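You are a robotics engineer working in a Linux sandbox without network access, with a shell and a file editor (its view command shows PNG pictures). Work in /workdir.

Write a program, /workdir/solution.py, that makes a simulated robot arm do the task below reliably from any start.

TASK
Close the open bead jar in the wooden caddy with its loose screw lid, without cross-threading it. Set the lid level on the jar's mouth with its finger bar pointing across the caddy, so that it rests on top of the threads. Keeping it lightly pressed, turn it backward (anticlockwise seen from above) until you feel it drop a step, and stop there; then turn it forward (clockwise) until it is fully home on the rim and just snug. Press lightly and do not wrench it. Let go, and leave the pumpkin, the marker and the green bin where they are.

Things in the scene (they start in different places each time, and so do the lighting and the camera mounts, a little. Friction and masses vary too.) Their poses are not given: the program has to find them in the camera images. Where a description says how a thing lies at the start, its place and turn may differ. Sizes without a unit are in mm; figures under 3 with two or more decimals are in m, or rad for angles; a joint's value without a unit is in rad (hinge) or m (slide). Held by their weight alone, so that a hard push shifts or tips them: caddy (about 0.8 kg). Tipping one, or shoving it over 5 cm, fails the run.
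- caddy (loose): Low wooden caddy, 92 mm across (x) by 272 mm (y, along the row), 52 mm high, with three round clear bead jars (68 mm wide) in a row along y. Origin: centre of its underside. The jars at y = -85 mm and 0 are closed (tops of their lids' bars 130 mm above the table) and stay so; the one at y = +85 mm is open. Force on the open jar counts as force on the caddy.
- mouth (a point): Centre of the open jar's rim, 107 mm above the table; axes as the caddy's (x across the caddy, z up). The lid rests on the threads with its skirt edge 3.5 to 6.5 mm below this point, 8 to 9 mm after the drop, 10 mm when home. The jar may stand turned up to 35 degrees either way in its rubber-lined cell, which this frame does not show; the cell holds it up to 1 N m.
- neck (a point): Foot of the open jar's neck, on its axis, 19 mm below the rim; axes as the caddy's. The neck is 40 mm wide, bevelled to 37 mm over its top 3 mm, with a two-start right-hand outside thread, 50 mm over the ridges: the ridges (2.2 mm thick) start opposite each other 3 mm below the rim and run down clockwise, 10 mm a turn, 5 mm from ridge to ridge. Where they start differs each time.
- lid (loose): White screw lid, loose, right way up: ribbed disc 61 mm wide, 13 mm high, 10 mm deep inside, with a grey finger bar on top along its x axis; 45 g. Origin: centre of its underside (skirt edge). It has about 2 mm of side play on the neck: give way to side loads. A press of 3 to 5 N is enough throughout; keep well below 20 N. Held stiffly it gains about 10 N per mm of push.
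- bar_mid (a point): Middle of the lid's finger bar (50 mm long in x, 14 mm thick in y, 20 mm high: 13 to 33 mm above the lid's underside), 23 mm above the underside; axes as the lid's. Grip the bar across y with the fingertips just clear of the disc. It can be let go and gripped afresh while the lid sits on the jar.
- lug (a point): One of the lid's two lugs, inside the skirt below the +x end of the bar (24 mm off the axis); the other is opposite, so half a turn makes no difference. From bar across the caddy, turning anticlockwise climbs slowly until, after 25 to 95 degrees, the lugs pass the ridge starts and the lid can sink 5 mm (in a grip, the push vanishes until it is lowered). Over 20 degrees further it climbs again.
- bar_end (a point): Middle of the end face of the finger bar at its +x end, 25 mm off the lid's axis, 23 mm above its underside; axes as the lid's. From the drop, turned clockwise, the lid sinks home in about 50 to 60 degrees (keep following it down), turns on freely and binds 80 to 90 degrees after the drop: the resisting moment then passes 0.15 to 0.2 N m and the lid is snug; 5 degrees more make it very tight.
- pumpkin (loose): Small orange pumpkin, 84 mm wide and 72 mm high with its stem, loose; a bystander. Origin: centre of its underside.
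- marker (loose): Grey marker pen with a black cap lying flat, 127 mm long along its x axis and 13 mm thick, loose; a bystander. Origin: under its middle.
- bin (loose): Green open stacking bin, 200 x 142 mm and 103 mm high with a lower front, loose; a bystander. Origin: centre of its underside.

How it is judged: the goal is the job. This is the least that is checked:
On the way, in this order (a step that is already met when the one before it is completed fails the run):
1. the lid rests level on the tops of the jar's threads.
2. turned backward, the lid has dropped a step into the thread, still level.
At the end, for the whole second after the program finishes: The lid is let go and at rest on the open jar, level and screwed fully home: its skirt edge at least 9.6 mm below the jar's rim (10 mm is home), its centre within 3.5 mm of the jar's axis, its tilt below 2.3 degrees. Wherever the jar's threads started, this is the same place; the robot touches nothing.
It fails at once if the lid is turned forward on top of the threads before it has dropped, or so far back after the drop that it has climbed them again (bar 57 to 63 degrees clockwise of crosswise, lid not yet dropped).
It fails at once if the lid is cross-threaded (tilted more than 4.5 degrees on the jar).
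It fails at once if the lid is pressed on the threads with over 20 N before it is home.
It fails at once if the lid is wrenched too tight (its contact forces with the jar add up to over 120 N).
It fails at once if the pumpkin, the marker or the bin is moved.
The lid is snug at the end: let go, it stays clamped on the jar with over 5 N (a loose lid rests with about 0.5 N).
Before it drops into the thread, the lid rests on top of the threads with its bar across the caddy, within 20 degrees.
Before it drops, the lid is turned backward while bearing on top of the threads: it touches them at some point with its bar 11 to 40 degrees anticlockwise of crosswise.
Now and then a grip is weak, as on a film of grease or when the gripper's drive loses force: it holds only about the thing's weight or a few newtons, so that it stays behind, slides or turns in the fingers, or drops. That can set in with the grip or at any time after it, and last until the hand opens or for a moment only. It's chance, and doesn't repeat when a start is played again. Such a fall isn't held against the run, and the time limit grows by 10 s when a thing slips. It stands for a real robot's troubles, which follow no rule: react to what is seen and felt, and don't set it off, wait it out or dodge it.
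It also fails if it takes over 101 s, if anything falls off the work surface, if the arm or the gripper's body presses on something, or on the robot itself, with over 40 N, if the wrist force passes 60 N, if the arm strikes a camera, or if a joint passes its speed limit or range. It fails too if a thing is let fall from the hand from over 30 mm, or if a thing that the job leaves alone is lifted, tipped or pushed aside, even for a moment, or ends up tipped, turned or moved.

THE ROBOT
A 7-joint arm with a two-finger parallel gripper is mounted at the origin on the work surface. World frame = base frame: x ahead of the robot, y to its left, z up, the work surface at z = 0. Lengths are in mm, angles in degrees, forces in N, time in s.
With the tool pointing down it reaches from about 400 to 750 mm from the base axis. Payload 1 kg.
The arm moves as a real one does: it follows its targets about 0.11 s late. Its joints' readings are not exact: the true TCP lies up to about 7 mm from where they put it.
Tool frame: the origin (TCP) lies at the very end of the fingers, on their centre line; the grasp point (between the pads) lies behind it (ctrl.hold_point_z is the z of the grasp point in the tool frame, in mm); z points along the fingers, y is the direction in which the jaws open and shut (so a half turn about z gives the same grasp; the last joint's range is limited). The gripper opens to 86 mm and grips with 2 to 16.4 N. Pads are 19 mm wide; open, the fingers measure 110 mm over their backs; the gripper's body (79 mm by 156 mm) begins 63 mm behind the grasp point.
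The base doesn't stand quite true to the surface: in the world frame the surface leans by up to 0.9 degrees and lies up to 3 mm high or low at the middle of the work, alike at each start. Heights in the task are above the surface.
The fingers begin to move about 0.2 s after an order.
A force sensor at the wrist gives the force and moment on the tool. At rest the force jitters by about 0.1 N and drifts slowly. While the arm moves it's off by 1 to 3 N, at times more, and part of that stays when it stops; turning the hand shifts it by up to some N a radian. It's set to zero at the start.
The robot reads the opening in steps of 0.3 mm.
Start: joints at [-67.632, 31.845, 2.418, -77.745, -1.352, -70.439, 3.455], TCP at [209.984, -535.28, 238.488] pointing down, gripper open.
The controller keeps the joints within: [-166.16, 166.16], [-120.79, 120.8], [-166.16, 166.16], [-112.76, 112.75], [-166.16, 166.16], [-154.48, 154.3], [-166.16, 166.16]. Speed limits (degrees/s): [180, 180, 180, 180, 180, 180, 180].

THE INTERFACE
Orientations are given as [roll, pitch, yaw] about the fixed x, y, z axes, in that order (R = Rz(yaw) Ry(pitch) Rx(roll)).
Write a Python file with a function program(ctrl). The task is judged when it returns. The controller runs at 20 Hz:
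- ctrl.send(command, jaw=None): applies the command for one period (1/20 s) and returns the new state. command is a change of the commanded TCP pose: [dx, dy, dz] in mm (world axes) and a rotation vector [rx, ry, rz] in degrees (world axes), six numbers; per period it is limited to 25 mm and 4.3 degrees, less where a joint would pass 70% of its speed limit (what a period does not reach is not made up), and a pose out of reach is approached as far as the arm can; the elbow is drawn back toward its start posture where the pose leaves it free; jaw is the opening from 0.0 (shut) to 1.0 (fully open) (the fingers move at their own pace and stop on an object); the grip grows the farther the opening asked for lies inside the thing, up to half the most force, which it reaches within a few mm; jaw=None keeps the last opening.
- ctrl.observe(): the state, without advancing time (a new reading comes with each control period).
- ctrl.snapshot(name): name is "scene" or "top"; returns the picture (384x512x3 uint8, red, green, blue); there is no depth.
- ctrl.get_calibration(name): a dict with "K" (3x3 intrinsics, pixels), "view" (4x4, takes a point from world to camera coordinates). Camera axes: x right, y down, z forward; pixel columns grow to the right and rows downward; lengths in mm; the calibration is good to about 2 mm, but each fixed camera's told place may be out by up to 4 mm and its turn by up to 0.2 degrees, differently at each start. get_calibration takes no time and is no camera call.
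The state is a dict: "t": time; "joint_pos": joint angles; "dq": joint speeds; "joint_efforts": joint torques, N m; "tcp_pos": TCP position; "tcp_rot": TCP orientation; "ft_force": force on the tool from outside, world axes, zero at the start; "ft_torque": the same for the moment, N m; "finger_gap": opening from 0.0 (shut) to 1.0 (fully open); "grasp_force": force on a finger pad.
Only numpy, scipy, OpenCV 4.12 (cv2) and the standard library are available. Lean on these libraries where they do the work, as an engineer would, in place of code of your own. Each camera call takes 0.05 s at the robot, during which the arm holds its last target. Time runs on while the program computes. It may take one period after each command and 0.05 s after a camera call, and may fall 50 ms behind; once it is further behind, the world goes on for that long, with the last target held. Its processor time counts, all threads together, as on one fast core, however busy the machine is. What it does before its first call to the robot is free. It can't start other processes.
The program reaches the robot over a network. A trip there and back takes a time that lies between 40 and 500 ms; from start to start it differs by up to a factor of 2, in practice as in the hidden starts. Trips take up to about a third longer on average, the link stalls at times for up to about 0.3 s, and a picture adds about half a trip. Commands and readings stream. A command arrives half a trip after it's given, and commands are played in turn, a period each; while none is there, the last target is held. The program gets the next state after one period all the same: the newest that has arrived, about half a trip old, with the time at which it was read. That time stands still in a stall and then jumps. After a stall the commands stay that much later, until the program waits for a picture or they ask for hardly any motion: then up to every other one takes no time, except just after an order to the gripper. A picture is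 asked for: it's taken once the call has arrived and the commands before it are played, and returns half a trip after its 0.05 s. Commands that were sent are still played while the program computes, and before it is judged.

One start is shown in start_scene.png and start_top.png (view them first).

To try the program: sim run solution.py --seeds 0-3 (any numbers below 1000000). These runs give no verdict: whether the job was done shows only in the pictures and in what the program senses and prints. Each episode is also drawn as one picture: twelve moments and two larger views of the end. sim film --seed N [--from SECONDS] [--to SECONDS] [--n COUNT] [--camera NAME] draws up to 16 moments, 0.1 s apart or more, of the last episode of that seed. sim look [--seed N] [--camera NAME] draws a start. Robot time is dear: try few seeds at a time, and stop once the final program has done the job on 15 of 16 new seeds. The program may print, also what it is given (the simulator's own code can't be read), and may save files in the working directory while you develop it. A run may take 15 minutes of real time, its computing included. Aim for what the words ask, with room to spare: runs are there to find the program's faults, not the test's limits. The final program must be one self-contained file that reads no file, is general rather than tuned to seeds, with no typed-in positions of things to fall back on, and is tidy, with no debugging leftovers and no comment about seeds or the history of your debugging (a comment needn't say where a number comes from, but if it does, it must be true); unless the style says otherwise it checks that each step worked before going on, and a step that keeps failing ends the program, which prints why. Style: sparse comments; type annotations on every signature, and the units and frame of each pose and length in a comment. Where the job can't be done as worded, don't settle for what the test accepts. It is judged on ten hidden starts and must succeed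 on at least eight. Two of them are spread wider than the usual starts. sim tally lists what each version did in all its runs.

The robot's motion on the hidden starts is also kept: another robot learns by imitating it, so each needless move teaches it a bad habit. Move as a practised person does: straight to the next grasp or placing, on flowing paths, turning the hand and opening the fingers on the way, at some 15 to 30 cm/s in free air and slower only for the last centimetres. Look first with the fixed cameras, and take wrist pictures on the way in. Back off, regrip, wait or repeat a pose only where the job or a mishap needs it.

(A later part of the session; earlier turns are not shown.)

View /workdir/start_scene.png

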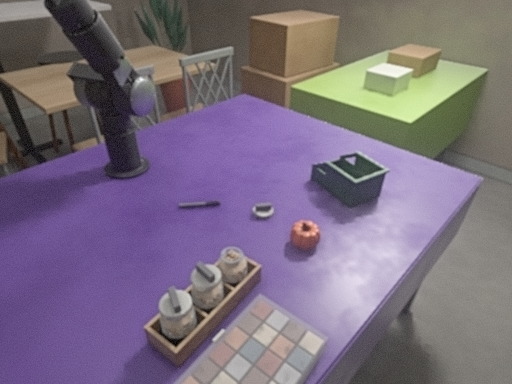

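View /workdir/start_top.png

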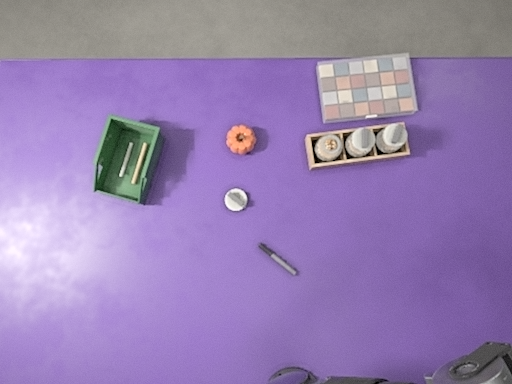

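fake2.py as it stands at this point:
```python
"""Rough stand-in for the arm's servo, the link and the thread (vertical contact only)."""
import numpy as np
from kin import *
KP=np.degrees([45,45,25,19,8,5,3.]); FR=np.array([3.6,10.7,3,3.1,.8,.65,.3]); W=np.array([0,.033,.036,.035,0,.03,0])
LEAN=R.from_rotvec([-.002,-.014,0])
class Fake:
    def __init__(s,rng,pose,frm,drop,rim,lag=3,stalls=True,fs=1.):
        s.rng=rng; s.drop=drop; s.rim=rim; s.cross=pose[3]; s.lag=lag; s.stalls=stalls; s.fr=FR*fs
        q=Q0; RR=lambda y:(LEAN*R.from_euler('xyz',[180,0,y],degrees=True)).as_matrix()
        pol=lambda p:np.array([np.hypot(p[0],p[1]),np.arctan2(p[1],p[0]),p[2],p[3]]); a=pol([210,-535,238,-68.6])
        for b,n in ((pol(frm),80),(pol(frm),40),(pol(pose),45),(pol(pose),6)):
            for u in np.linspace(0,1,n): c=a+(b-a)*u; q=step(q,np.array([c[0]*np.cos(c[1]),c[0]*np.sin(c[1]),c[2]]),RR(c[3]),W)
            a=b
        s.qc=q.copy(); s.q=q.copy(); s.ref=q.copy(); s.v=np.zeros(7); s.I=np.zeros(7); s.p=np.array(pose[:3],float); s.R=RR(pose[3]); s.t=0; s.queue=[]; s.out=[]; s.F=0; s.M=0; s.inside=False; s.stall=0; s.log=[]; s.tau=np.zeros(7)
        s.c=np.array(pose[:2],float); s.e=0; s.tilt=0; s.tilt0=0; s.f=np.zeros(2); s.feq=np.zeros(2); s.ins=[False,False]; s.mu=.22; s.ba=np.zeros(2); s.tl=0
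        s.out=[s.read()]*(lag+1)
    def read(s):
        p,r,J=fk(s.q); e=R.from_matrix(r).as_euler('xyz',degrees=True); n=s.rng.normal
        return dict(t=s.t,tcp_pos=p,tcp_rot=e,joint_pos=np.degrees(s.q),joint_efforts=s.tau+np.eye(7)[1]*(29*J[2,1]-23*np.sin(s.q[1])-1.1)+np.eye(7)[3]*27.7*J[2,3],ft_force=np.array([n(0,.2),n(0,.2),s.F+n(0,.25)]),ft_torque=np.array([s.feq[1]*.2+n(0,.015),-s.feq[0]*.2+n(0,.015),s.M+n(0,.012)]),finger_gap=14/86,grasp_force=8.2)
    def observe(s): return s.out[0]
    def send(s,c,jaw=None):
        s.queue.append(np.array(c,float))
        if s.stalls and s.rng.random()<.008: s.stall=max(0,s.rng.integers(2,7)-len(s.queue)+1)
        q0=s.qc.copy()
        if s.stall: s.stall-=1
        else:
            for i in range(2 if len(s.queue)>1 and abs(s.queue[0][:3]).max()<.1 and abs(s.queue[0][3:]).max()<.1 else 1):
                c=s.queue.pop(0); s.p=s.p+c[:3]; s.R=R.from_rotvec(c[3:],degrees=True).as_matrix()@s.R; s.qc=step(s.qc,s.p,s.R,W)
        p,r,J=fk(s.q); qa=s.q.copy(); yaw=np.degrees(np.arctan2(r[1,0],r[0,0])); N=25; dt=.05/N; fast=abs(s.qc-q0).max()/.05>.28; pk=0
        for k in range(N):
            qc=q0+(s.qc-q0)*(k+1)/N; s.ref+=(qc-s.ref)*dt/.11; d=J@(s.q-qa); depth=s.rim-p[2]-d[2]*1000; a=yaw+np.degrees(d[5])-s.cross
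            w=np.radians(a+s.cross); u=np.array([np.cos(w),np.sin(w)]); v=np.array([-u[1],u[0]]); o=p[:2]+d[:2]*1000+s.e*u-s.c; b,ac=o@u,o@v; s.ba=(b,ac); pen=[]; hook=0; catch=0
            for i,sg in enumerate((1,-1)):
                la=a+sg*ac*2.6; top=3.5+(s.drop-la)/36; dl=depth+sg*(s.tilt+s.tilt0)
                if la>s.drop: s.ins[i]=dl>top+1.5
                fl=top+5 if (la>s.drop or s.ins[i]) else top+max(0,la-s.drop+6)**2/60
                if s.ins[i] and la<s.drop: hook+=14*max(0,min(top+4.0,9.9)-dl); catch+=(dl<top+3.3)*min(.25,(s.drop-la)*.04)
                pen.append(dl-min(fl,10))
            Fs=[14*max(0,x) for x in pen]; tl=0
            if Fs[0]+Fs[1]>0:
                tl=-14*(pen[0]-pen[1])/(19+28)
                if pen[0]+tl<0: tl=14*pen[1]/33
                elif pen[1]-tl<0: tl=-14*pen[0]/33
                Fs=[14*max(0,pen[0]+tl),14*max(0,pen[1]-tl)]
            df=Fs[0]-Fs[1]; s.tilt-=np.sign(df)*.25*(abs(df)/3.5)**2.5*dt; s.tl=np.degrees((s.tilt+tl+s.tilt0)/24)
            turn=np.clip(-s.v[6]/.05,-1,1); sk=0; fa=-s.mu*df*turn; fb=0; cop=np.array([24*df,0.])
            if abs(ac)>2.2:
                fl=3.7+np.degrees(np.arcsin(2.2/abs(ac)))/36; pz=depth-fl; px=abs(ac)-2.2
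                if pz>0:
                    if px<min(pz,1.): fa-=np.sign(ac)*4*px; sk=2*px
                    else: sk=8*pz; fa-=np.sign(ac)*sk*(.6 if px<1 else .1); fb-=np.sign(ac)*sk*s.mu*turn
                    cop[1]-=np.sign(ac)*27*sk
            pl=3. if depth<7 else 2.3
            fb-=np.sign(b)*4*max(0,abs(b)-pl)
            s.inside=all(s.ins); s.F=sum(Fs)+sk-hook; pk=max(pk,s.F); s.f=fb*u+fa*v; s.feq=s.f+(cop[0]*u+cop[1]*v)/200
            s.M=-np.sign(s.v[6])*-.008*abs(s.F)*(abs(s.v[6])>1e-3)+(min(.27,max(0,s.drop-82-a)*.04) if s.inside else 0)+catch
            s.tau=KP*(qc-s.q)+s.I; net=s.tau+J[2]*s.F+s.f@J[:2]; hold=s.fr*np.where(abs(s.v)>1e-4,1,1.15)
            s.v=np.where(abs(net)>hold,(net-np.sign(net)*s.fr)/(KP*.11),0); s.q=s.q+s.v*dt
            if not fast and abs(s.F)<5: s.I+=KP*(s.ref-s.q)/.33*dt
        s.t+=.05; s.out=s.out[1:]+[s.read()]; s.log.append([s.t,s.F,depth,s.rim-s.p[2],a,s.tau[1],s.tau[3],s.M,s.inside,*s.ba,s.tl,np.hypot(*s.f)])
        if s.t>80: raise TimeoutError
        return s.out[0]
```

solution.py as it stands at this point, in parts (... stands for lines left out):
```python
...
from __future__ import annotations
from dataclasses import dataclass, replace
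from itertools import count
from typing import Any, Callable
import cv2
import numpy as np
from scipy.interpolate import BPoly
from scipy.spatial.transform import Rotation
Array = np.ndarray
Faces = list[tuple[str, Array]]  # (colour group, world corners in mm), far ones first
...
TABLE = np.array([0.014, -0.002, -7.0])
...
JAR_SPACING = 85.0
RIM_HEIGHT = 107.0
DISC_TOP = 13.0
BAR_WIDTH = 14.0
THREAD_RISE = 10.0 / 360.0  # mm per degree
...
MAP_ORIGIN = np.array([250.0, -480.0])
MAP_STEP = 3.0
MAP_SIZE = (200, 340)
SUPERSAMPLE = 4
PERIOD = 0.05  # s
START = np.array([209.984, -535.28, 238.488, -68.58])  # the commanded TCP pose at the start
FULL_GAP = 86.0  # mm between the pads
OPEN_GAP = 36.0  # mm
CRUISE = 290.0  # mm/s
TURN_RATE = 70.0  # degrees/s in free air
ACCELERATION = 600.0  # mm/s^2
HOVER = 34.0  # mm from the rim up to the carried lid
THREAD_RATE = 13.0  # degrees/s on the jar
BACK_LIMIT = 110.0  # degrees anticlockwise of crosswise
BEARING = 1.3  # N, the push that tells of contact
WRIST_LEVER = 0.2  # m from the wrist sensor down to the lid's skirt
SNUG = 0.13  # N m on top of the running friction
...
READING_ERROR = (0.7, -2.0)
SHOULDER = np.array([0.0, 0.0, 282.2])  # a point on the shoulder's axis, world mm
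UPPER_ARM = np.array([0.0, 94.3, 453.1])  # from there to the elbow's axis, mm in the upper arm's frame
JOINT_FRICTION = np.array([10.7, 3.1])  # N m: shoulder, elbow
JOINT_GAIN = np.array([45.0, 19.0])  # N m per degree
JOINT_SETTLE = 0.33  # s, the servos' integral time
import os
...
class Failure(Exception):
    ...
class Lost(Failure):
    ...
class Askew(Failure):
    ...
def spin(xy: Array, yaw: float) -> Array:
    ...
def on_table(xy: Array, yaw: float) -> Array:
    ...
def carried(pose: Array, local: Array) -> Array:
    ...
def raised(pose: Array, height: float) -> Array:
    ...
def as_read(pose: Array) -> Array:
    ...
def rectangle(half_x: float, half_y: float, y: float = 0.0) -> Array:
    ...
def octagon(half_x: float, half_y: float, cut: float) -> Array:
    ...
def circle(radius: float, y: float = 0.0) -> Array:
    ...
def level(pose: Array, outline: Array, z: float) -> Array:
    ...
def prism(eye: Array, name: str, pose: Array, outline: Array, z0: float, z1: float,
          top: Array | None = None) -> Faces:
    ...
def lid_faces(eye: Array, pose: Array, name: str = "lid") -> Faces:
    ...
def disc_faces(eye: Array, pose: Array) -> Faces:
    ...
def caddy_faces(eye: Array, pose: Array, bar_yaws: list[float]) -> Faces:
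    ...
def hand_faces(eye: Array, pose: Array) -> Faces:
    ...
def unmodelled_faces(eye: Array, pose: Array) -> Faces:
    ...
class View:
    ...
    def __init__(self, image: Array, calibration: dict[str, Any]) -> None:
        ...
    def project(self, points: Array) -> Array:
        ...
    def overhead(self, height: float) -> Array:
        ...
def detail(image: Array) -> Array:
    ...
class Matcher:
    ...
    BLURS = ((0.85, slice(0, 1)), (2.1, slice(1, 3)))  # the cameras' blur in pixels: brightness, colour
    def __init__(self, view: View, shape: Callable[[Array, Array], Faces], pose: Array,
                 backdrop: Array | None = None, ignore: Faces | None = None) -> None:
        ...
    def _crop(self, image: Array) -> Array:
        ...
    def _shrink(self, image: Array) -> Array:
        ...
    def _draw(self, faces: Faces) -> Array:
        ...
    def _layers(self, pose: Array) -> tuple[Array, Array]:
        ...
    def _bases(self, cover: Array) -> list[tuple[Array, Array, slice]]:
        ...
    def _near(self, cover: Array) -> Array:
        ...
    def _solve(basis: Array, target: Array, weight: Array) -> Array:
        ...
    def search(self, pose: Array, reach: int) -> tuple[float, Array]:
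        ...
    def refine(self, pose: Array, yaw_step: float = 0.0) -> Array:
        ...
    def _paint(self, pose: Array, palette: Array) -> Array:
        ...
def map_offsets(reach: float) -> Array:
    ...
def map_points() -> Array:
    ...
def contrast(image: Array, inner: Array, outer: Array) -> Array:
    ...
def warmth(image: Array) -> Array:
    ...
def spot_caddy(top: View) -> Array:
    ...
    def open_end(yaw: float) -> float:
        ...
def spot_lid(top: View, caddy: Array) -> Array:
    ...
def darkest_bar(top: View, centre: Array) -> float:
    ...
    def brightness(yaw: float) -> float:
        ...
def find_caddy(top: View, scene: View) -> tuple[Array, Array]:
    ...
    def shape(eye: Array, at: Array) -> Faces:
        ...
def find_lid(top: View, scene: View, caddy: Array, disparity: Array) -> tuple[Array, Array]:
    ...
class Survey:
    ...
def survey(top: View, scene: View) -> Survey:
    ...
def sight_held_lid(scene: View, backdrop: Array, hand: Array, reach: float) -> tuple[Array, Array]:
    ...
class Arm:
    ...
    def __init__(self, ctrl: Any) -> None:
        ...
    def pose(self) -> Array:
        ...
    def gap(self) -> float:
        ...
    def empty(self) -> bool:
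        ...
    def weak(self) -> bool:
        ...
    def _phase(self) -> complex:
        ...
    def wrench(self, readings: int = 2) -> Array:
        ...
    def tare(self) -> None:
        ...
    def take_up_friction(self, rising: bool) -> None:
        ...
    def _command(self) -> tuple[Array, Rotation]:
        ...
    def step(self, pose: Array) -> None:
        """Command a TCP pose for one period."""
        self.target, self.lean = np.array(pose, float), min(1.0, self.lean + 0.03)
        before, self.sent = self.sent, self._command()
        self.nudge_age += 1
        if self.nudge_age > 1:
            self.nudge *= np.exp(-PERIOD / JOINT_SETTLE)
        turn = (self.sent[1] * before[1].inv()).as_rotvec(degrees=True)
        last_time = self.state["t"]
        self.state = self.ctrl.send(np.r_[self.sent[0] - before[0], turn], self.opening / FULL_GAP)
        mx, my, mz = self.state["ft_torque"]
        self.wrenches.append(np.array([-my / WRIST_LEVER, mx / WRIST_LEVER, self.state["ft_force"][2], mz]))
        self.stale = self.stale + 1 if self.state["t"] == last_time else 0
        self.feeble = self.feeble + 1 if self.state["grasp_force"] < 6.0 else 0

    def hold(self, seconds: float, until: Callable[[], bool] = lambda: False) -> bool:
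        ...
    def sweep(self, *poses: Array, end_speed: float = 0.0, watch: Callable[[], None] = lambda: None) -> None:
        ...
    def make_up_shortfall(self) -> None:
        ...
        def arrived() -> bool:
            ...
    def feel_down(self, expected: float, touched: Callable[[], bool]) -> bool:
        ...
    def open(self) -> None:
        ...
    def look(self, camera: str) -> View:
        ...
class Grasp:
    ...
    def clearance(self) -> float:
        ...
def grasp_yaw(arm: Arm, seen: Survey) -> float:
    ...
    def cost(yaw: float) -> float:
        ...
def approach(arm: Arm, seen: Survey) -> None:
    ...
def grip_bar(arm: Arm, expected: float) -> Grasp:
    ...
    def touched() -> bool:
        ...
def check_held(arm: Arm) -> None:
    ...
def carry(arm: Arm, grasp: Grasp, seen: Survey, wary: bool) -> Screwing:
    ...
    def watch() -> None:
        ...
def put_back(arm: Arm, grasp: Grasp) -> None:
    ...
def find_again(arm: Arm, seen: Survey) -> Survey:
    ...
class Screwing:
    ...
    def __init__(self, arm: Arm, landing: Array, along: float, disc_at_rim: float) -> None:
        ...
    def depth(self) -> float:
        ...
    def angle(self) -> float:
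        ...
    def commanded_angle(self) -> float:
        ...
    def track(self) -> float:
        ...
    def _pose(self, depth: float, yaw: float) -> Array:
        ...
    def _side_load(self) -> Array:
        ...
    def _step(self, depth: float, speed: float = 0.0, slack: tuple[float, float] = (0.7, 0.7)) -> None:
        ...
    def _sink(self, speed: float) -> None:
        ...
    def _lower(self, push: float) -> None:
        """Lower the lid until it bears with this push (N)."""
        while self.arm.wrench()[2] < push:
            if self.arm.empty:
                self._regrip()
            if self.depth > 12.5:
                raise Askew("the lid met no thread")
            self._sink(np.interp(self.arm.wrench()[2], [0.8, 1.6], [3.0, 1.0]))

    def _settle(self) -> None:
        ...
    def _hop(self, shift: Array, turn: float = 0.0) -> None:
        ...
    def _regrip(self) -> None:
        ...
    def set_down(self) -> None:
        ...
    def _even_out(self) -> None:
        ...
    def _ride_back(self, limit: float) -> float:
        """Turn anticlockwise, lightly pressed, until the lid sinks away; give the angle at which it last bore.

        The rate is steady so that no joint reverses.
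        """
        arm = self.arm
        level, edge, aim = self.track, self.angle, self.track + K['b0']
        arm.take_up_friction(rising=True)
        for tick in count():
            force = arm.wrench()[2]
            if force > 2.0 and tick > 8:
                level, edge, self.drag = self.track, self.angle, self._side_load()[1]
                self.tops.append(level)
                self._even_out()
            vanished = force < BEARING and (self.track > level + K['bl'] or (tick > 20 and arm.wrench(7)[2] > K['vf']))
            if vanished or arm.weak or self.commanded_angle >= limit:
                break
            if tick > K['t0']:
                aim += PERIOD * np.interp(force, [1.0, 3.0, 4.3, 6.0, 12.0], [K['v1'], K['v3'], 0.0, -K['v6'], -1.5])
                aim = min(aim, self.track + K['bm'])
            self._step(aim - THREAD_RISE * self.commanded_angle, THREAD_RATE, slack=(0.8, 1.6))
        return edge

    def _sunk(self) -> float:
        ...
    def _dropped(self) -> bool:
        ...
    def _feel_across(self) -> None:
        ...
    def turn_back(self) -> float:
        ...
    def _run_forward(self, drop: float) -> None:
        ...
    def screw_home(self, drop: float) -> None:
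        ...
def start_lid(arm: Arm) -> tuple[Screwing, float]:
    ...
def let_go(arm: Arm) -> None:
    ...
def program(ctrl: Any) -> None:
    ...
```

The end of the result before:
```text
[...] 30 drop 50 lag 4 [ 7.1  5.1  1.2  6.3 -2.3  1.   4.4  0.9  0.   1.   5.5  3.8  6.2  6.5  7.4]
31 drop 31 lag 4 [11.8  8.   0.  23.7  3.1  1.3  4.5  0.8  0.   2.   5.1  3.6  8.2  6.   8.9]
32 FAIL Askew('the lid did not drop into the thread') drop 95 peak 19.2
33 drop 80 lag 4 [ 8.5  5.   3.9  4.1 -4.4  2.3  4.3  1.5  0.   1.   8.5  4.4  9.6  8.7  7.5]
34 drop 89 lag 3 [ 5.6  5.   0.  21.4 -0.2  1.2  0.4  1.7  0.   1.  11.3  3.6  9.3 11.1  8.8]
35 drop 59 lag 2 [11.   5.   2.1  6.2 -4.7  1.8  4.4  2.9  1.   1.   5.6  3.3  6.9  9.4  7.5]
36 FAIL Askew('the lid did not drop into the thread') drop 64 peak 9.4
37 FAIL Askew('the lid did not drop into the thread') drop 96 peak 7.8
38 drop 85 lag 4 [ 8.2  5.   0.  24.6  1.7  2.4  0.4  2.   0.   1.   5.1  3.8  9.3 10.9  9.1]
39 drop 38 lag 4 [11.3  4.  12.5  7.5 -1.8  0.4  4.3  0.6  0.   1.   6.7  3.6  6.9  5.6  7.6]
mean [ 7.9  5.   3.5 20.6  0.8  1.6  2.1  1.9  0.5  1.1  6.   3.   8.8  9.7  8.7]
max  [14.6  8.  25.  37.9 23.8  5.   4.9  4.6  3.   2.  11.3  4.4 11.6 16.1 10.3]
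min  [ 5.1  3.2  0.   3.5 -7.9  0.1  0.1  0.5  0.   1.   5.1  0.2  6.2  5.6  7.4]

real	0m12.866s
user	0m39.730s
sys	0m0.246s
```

```bash
cd /workdir && export OMP_NUM_THREADS=1; python3 - <<'P'
s=open('fake2.py').read()
i=s.index("                tl=-14*(pen[0]-pen[1])"); j=s.index("                Fs=[14*max(0,pen[0]+tl)")
s=s[:i]+"""                tl=-14*pen[0]/33 if pen[0]>pen[1] else 14*pen[1]/33
                if pen[0]+tl>0 and pen[1]-tl>0: tl=-14*(pen[0]-pen[1])/47
"""+s[j:]
open('fake2.py','w').write(s)
s=open('solution.py').read()
s=s.replace("""        level, edge, aim = self.track, self.angle, self.track + K['b0']
""","""        level, edge, aim, firm = self.track, self.angle, self.track + K['b0'], False
""").replace("""                self._even_out()
            vanished = force < BEARING and (self.track > level + K['bl'] or (tick > 20 and arm.wrench(7)[2] > K['vf']))
""","""                self._even_out()
                firm = firm or (tick > 14 and arm.wrench(4)[2] > K['vf'])
            vanished = force < BEARING and (firm or self.track > level + K['bl'])
""")
open('solution.py','w').write(s)
P
python3 tg.py 40 v
```

```text
back: max med off% | over derr ac tilt side hops rides | fwd max min past | times
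0 drop 69 lag 4 [ 5.4  5.   0.   9.4 -1.1  1.8  0.5  1.7  0.   1.   5.2  4.1  6.3  8.2  7.7]
1 drop 85 lag 2 [8.2 5.  0.  8.2 1.6 1.1 0.5 1.2 0.  1.  5.2 3.5 6.2 9.1 7.6]
2 drop 40 lag 4 [ 6.7  5.4  9.7  8.8  2.8  0.5  0.8  1.3  0.   1.   5.1  3.7 10.2  5.8  7.9]
3 drop 61 lag 2 [ 8.3  5.   0.  17.4  4.5  3.2  0.4  2.   1.   1.   5.2  2.8 10.  10.2  8.6]
4 drop 83 lag 3 [ 5.1  5.   0.  10.   0.8  1.6  0.6  2.3  0.   1.   5.1  3.5 10.2  9.3  8. ]
5 drop 56 lag 2 [ 5.4  5.  10.3  7.7  2.3  1.7  0.7  4.2  0.   1.   5.3  3.3  8.   6.8  7.7]
6 drop 74 lag 4 [ 6.3  5.   1.7 11.2  3.2  1.7  0.6  1.   0.   1.   5.1  2.8  9.8  8.6  8.1]
7 drop 27 lag 3 [7.4 4.2 0.  7.5 0.8 0.9 0.4 1.9 0.  2.  5.2 3.4 8.9 5.  7.7]
8 drop 58 lag 3 [ 6.5  5.   2.2 18.3  5.4  3.5  0.6  2.1  1.   1.   8.   2.4  9.1 10.3  8.6]
9 drop 87 lag 4 [ 6.   5.   1.5 13.4  5.1  2.9  0.5  2.5  1.   1.   5.1  3.5 11.3 12.   8.4]
10 drop 75 lag 3 [ 7.7  5.   0.8  9.5  1.5  0.3  0.5  1.5  0.   1.   5.1  3.5 10.8  8.6  8. ]
11 drop 32 lag 3 [ 5.7  3.8  0.  13.5  5.2  2.4  0.4  0.7  1.   1.   5.5  2.7 10.   7.6  8.3]
12 drop 74 lag 3 [ 9.6  5.   0.   9.5  0.9  0.4  0.4  0.7  0.   1.   6.3  3.8 11.4  8.5  8.1]
13 drop 70 lag 4 [10.3  5.   0.   6.9 -2.3  0.3  0.1  0.5  0.   1.   7.3  3.4 10.1  8.3  7.8]
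14 drop 80 lag 2 [5.4 5.  0.  8.2 0.9 0.3 0.3 0.7 0.  1.  5.1 2.9 6.8 8.8 7.6]
15 drop 77 lag 3 [ 5.3  5.   0.  16.2  5.9  3.5  0.5  2.7  1.   1.   5.1  2.6  8.6 11.4  8.4]
16 FAIL Askew('the lid did not drop into the thread') drop 88 peak 7.9
17 drop 57 lag 3 [ 7.3  5.   0.   7.6 -1.   0.2  0.4  3.4  0.   1.   5.2  3.1  8.8  7.   7.7]
18 drop 72 lag 4 [ 6.5  5.   1.7 12.6  3.3  2.6  0.5  2.   0.   1.   5.2  2.9 10.9  8.6  8.3]
19 drop 82 lag 2 [ 6.   5.   0.8 27.7 12.   5.4  0.8  3.   3.   1.   9.2  0.  10.2 16.9  9.4]
20 drop 34 lag 3 [5.6 5.1 0.  6.6 1.1 0.1 0.4 1.9 0.  1.  7.  3.9 7.2 5.2 7.5]
21 drop 57 lag 4 [8.7 5.  0.  9.2 0.6 1.9 0.4 1.1 0.  1.  6.1 3.7 9.1 7.4 7.9]
22 drop 87 lag 2 [ 5.1  5.   0.   7.2 -1.4  0.6  0.3  0.5  0.   1.   5.5  3.6  7.9  9.4  7.6]
23 drop 41 lag 2 [ 5.1  5.   1.6  5.9  1.8  0.6  0.3  1.   0.   1.   5.1  3.2 11.1  5.5  7.8]
24 drop 88 lag 3 [5.9 5.  0.  7.6 0.3 2.  0.4 0.9 0.  1.  8.5 3.8 8.1 9.7 7.7]
25 FAIL Askew('the lid did not drop into the thread') drop 96 peak 8.6
26 drop 71 lag 4 [ 5.9  5.   1.8 13.7  4.   1.6  0.7  2.   1.   1.   7.1  2.7  9.2 11.   8.2]
27 drop 28 lag 4 [ 7.2  3.7 25.  16.4  6.8  1.8  1.   4.4  1.   1.   5.5  1.8 11.6  7.7  8.6]
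28 drop 88 lag 2 [ 7.5  5.1  0.7  6.1 -1.1  1.   0.2  1.   0.   1.   5.2  2.9  6.3  9.4  7.4]
29 drop 55 lag 2 [ 5.6  5.   8.  14.2  4.6  1.8  0.6  4.3  1.   1.   6.   1.   8.6  9.5  8.2]
30 drop 50 lag 4 [7.1 5.1 1.2 8.9 0.2 1.  0.3 1.2 0.  1.  7.2 3.8 6.9 6.6 7.7]
31 drop 31 lag 4 [11.8  8.   0.   4.7 -1.4  1.3  0.6  0.8  0.   1.   5.2  3.4  7.7  5.3  7.4]
32 FAIL Askew('the lid did not drop into the thread') drop 95 peak 19.2
33 drop 80 lag 4 [ 8.5  5.   1.6 11.3  1.4  2.3  0.5  1.7  0.   1.   6.9  3.7 11.6  9.1  8.2]
34 drop 89 lag 3 [ 5.6  5.   0.   5.2 -0.2  1.2  0.4  1.4  0.   1.   5.2  3.7  9.3  9.3  7.6]
35 drop 59 lag 2 [8.9 5.  0.  9.7 1.1 1.8 0.3 1.9 0.  1.  5.8 3.9 6.6 7.3 7.7]
36 FAIL Askew('the lid did not drop into the thread') drop 64 peak 7.8
37 FAIL Askew('the lid did not drop into the thread') drop 96 peak 7.9
38 drop 85 lag 4 [ 8.2  5.   0.   9.7  1.7  2.4  0.4  1.8  0.   1.   5.1  3.7 11.9  9.4  8.1]
39 drop 38 lag 4 [11.3  2.4 32.   9.   1.   0.4  0.5  1.1  0.   2.   5.1  3.7  6.8  6.2  7.7]
mean [ 7.1  4.9  2.9 10.5  2.1  1.6  0.5  1.8  0.3  1.1  5.8  3.2  9.1  8.5  8. ]
max  [11.8  8.  32.  27.7 12.   5.4  1.   4.4  3.   2.   9.2  4.1 11.9 16.9  9.4]
min  [ 5.1  2.4  0.   4.7 -2.3  0.1  0.1  0.5  0.   1.   5.1  0.   6.2  5.   7.4]
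```

```bash
cd /workdir && export OMP_NUM_THREADS=1; python3 tg.py d 16 25 32 36 37 19
```

View /workdir/pics/p.png

```text
16 FAIL Askew('the lid did not drop into the thread') drop 88 peak 7.9
25 FAIL Askew('the lid did not drop into the thread') drop 96 peak 8.6
32 FAIL Askew('the lid did not drop into the thread') drop 95 peak 19.2
36 FAIL Askew('the lid did not drop into the thread') drop 64 peak 7.8
37 FAIL Askew('the lid did not drop into the thread') drop 96 peak 7.9
19 drop 82 lag 2 [ 6.   5.   0.8 27.7 12.   5.4  0.8  3.   3.   1.   9.2  0.  10.2 16.9  9.4]
```

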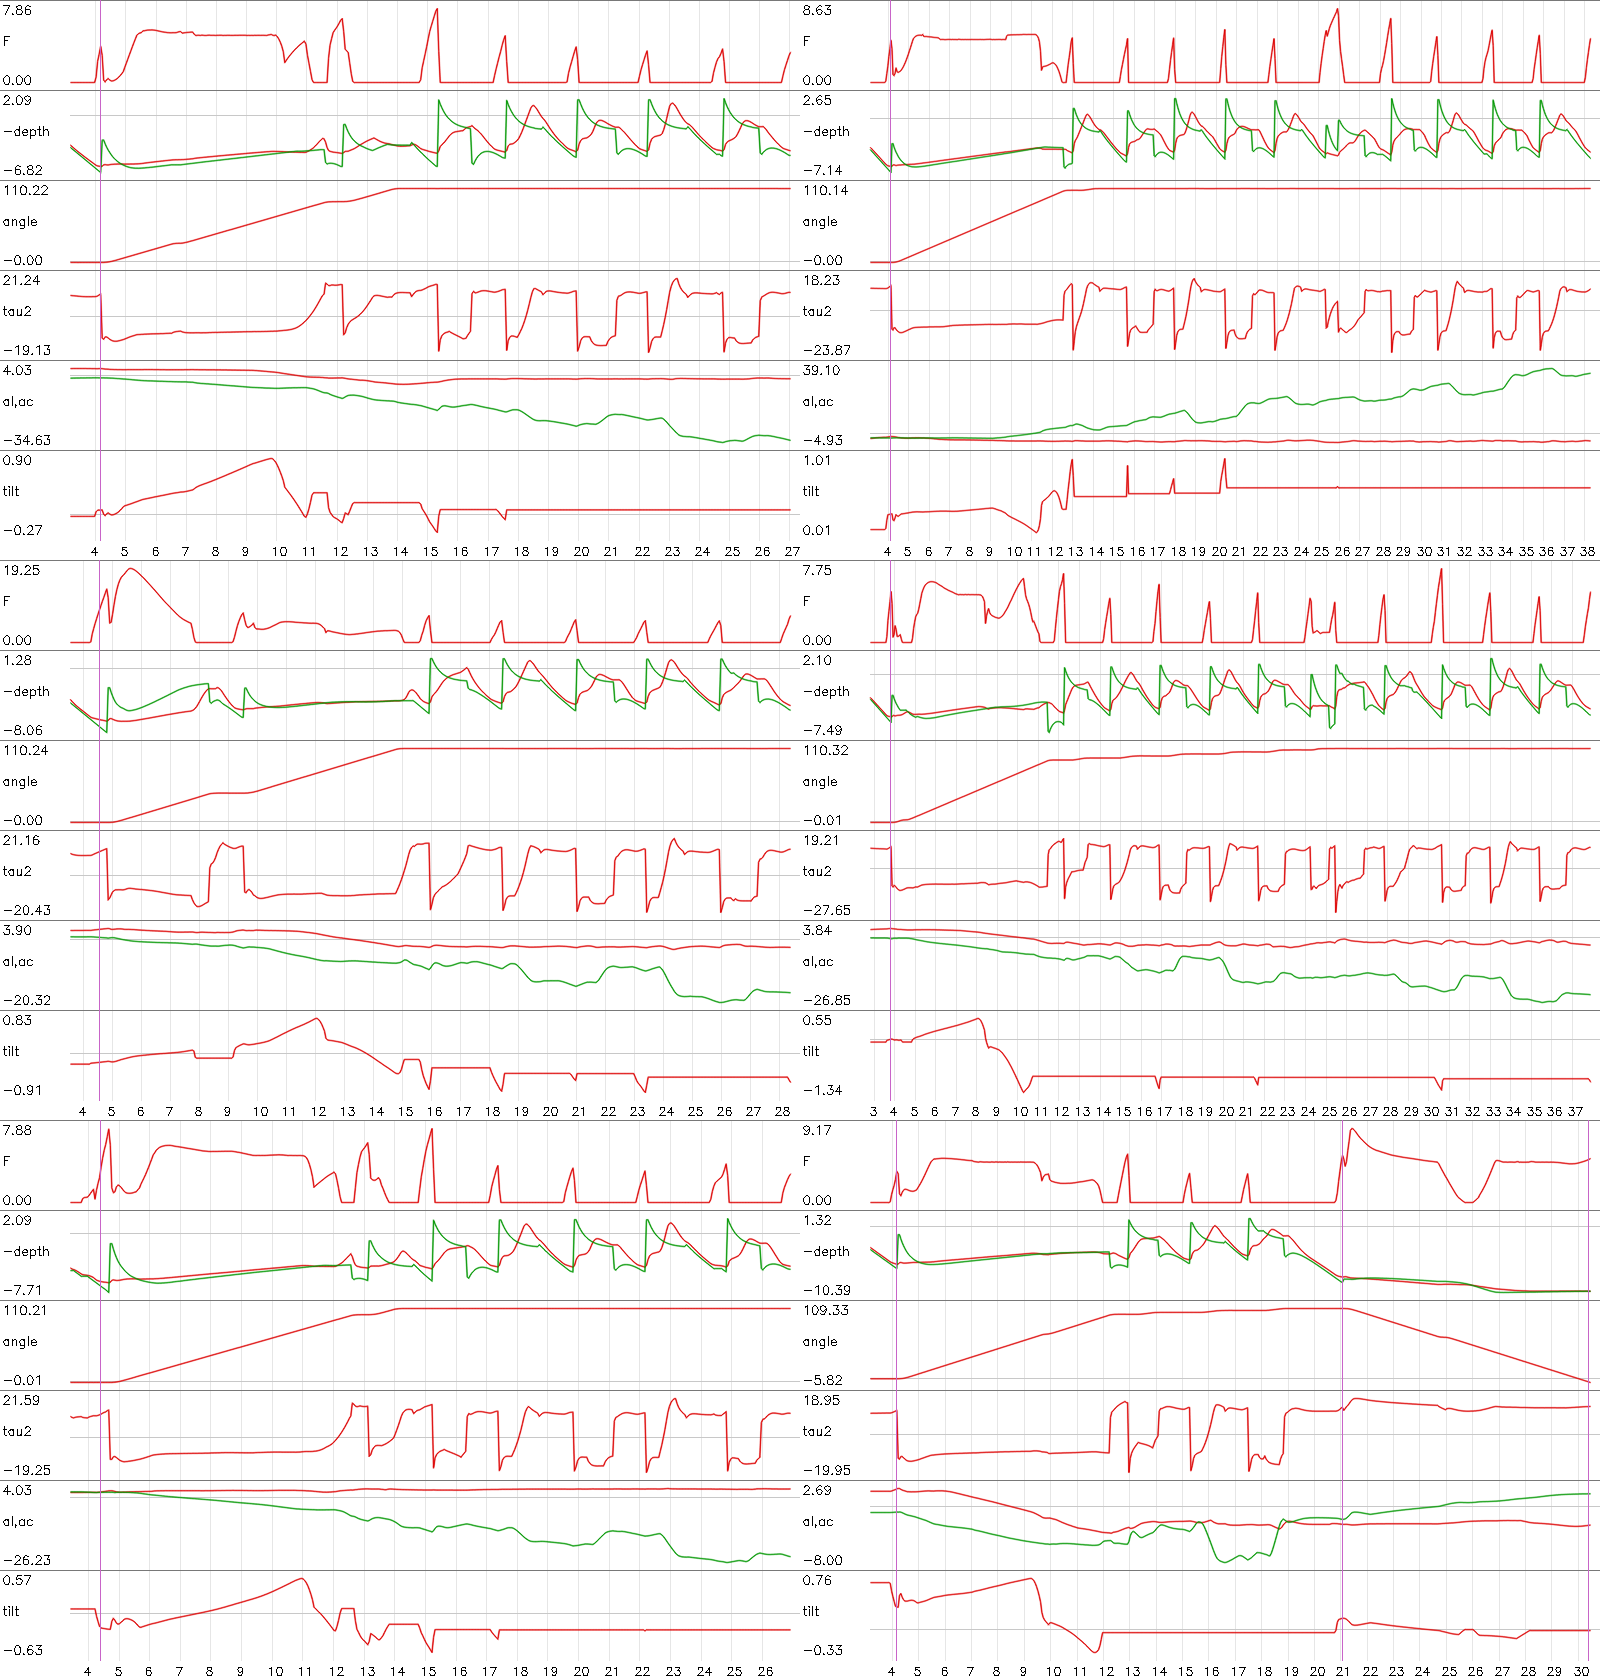

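```bash
cd /workdir && export OMP_NUM_THREADS=1; python3 - <<'P'
s=open('fake2.py').read()
s=s.replace("fb-=np.sign(b)*4*max(0,abs(b)-pl)","""pl+=np.clip(2.5-depth,0,2)*.5
            if depth>.5:
                if abs(b)-pl>.8 and depth<1.3: sk+=8*(depth-.5); cop[0]-=np.sign(b)*20*8*(depth-.5)
                else: fb-=np.sign(b)*4*max(0,abs(b)-pl)
                fa-=np.sign(ac)*4*max(0,abs(ac)-7)""")
open('fake2.py','w').write(s)
P
python3 tg.py 120 v | awk '/FAIL|mean|max|min/ || $0 ~ /\[ *1[0-9]\./'
```

```text
back: max med off% | over derr ac tilt side hops rides | fwd max min past | times
13 drop 70 lag 4 [10.3  5.   0.   6.9 -2.3  0.3  0.1  0.5  0.   1.   7.3  3.4 10.1  8.3  7.8]
31 drop 31 lag 4 [11.8  8.   0.   4.7 -1.4  1.3  0.6  0.8  0.   1.   5.2  3.4  7.7  5.3  7.4]
32 drop 95 lag 4 [16.2  5.2 14.7  9.7  3.7  2.5  0.3  2.3  0.   2.   6.4  3.2  7.3 11.5  7.8]
39 drop 38 lag 4 [11.3  2.4 32.   9.   1.   0.4  0.5  1.1  0.   2.   5.1  3.7  6.8  6.2  7.7]
53 drop 84 lag 2 [18.6  5.3 16.7  5.8  1.   1.1  0.7  1.9  0.   2.   5.7  3.8  7.4 10.5  7.5]
75 drop 92 lag 4 [11.8  5.  10.6  7.3  0.6  0.8  0.6  0.9  0.   2.   5.1  3.8  8.4 10.6  7.7]
116 drop 48 lag 4 [10.1  5.2 10.1 10.7  2.1  1.3  0.5  2.8  0.   1.   8.8  3.3  9.6  6.6  8. ]
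mean [ 6.9  4.9  4.  10.7  2.4  1.5  0.5  1.5  0.3  1.1  5.9  3.2  8.9  8.5  7.9]
max  [18.6  8.  32.  30.9 16.3  5.4  1.1  4.3  3.   2.  10.3  4.2 11.9 16.9  9.6]
min  [  5.1   2.2   0.    0.6 -10.    0.    0.1   0.3   0.    1.    5.    0.    5.7   5.    7.3]
```

```bash
cd /workdir && export OMP_NUM_THREADS=1; python3 tg.py d 32 53 31 39 75 13
```

View /workdir/pics/p.png

```text
32 drop 95 lag 4 [16.2  5.2 14.7  9.7  3.7  2.5  0.3  2.3  0.   2.   6.4  3.2  7.3 11.5  7.8]
53 drop 84 lag 2 [18.6  5.3 16.7  5.8  1.   1.1  0.7  1.9  0.   2.   5.7  3.8  7.4 10.5  7.5]
31 drop 31 lag 4 [11.8  8.   0.   4.7 -1.4  1.3  0.6  0.8  0.   1.   5.2  3.4  7.7  5.3  7.4]
39 drop 38 lag 4 [11.3  2.4 32.   9.   1.   0.4  0.5  1.1  0.   2.   5.1  3.7  6.8  6.2  7.7]
75 drop 92 lag 4 [11.8  5.  10.6  7.3  0.6  0.8  0.6  0.9  0.   2.   5.1  3.8  8.4 10.6  7.7]
13 drop 70 lag 4 [10.3  5.   0.   6.9 -2.3  0.3  0.1  0.5  0.   1.   7.3  3.4 10.1  8.3  7.8]
```

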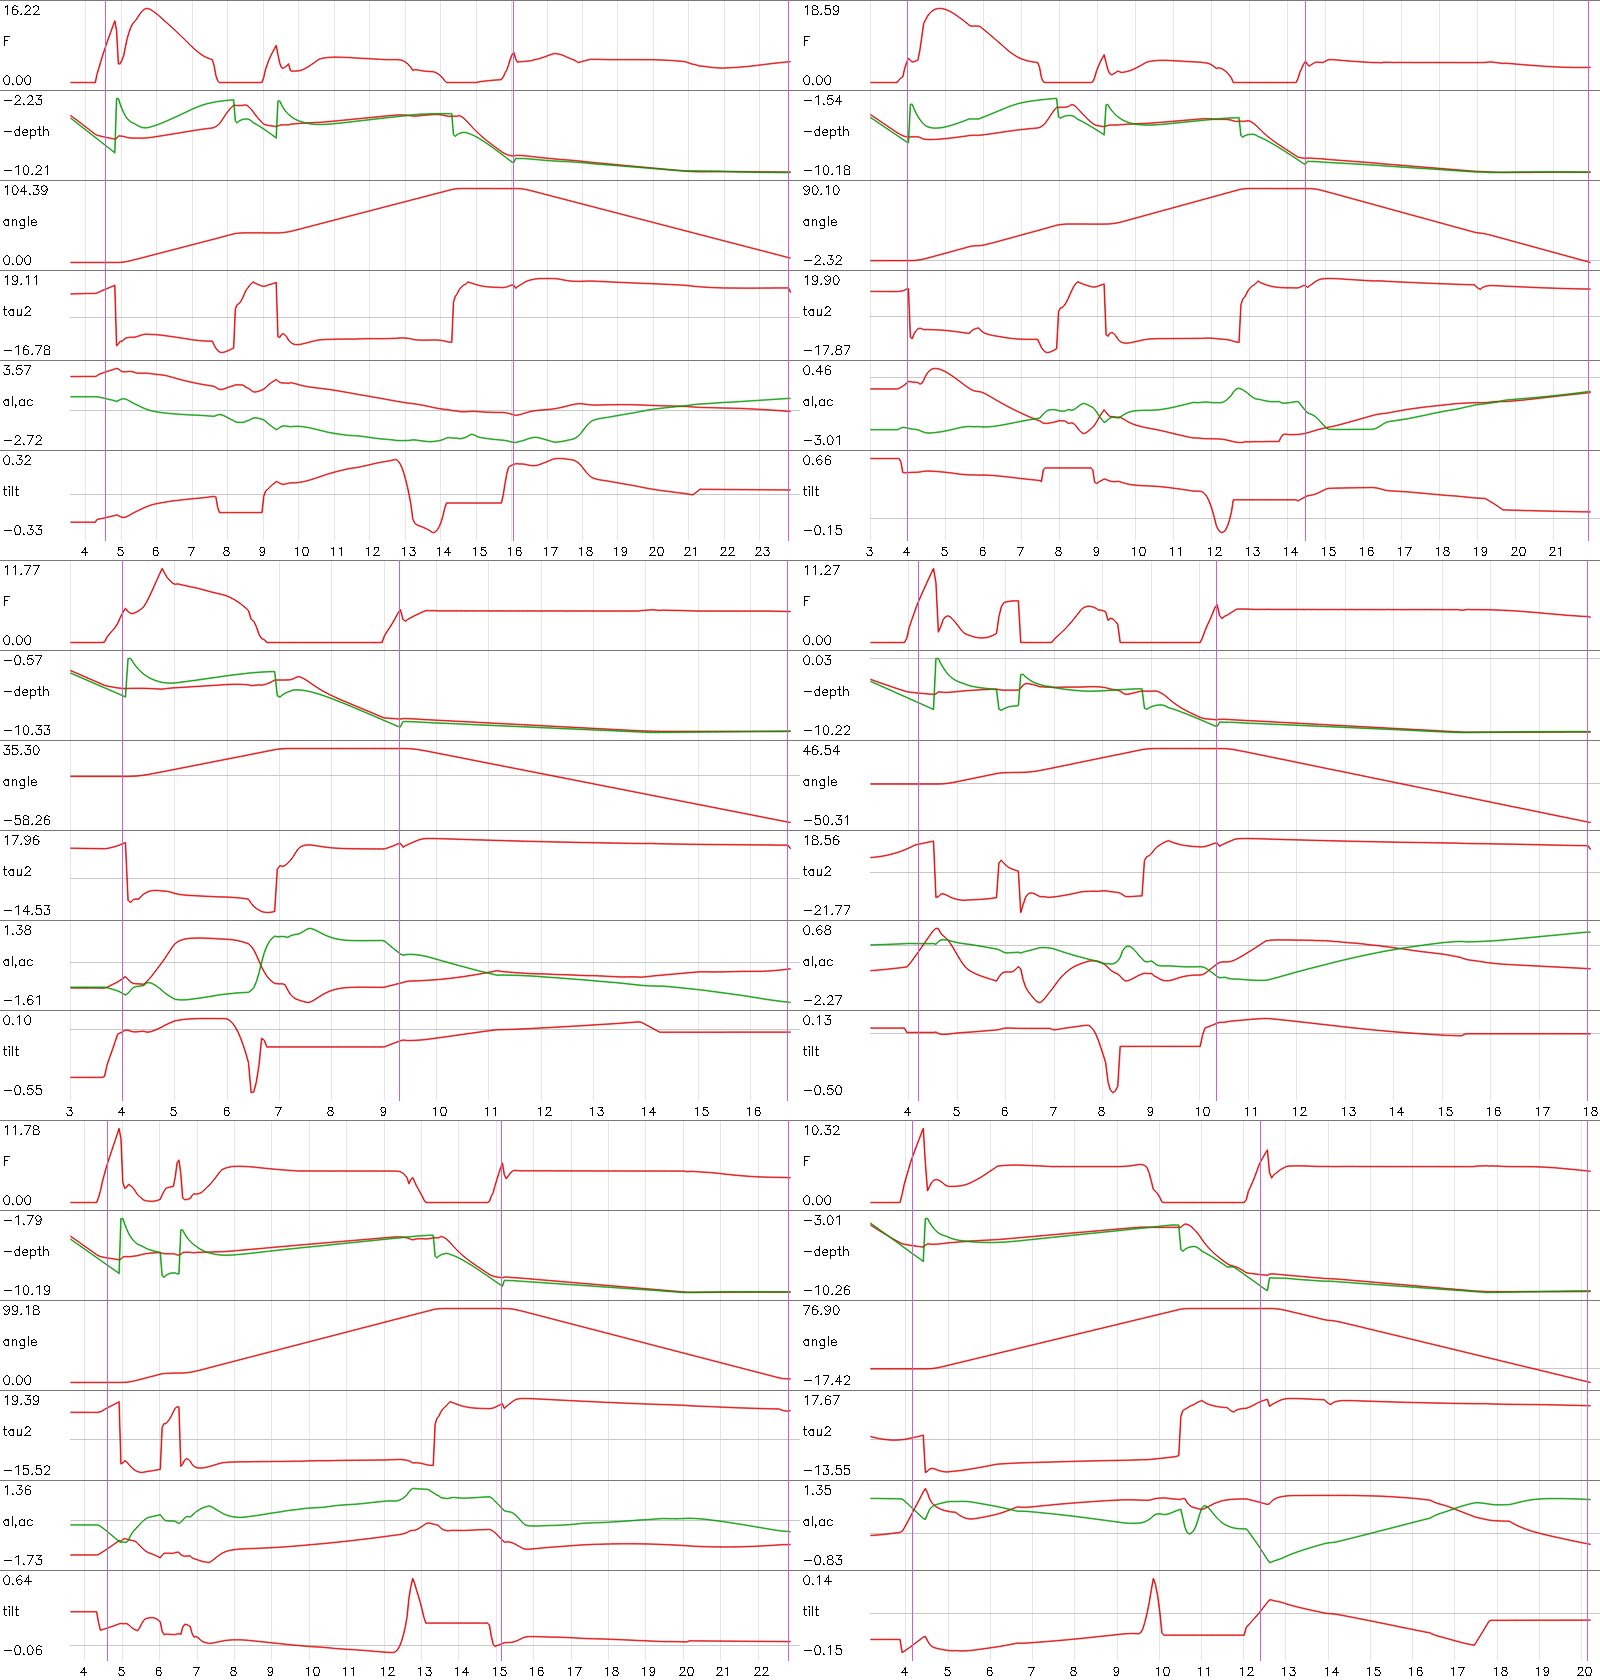

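```bash
cd /workdir && export OMP_NUM_THREADS=1; python3 - <<'P'
s=open('solution.py').read()
s=s.replace("""        if self.nudge_age > 1:
""","""        # The nudge fades as the servos' integrators take over, which they do not while the hand is pressed.
        if self.nudge_age > 1 and not (self.nudge_age > K['na'] and self.nudge[2] > 0.0 and self.wrench(1)[2] > K['nf']):
""").replace("K=dict(","K=dict(na=7,nf=6.5,lv=3.,").replace("[3.0, 1.0]))","[K['lv'], 1.0]))")
open('solution.py','w').write(s)
P
for k in "" "b0=.1" "b0=.1,na=3" "b0=.1,na=3,t0=8" "b0=.1,lv=2.4" "b0=.1,v1=.5,t0=8"; do echo $k; K="$k" python3 tg.py 120 | grep -v min; done
```

```text

mean [ 6.8  4.9  6.9 10.9  2.6  1.5  0.6  1.5  0.3  1.1  5.9  3.2  8.9  8.6  8. ]
max  [16.   6.7 51.1 38.2 16.3  5.4  1.2  7.6  4.   2.  10.3  4.2 11.9 16.9 10.2]
b0=.1
mean [ 6.7  4.8 13.4 11.   2.8  1.5  0.6  1.5  0.3  1.   5.9  3.2  8.8  8.6  8. ]
max  [13.5  5.3 66.  28.8 12.   5.4  1.2  3.2  3.   2.  10.   4.2 12.1 17.   9.4]
b0=.1,na=3
mean [ 6.7  4.7 15.4 11.1  2.9  1.5  0.6  1.5  0.3  1.   5.9  3.1  8.8  8.6  8. ]
max  [13.5  5.3 66.  28.8 12.   5.4  1.2  3.1  3.   2.  10.   4.2 12.1 17.   9.4]
b0=.1,na=3,t0=8
mean [ 6.7  4.7 16.4 11.1  2.9  1.5  0.6  1.5  0.3  1.   5.9  3.1  8.8  8.6  8. ]
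max  [13.5  5.3 63.8 28.8 12.   5.5  1.2  3.1  3.   2.  10.2  4.2 12.1 17.   9.5]
b0=.1,lv=2.4
mean [ 6.1  4.8 12.6 11.2  2.8  1.5  0.6  1.4  0.3  1.   5.6  3.2  8.8  9.1  8. ]
max  [10.6  5.3 50.9 33.3 12.4  5.5  1.2  3.7  3.   2.  10.2  4.3 12.1 18.   9.8]
b0=.1,v1=.5,t0=8
mean [ 6.7  4.6 16.  11.   2.4  1.5  0.5  1.5  0.3  1.1  5.9  3.2  8.8  8.6  8. ]
max  [13.5  5.2 72.3 33.9 12.   5.4  1.2  3.1  3.   2.  10.3  4.3 11.9 17.   9.8]
```

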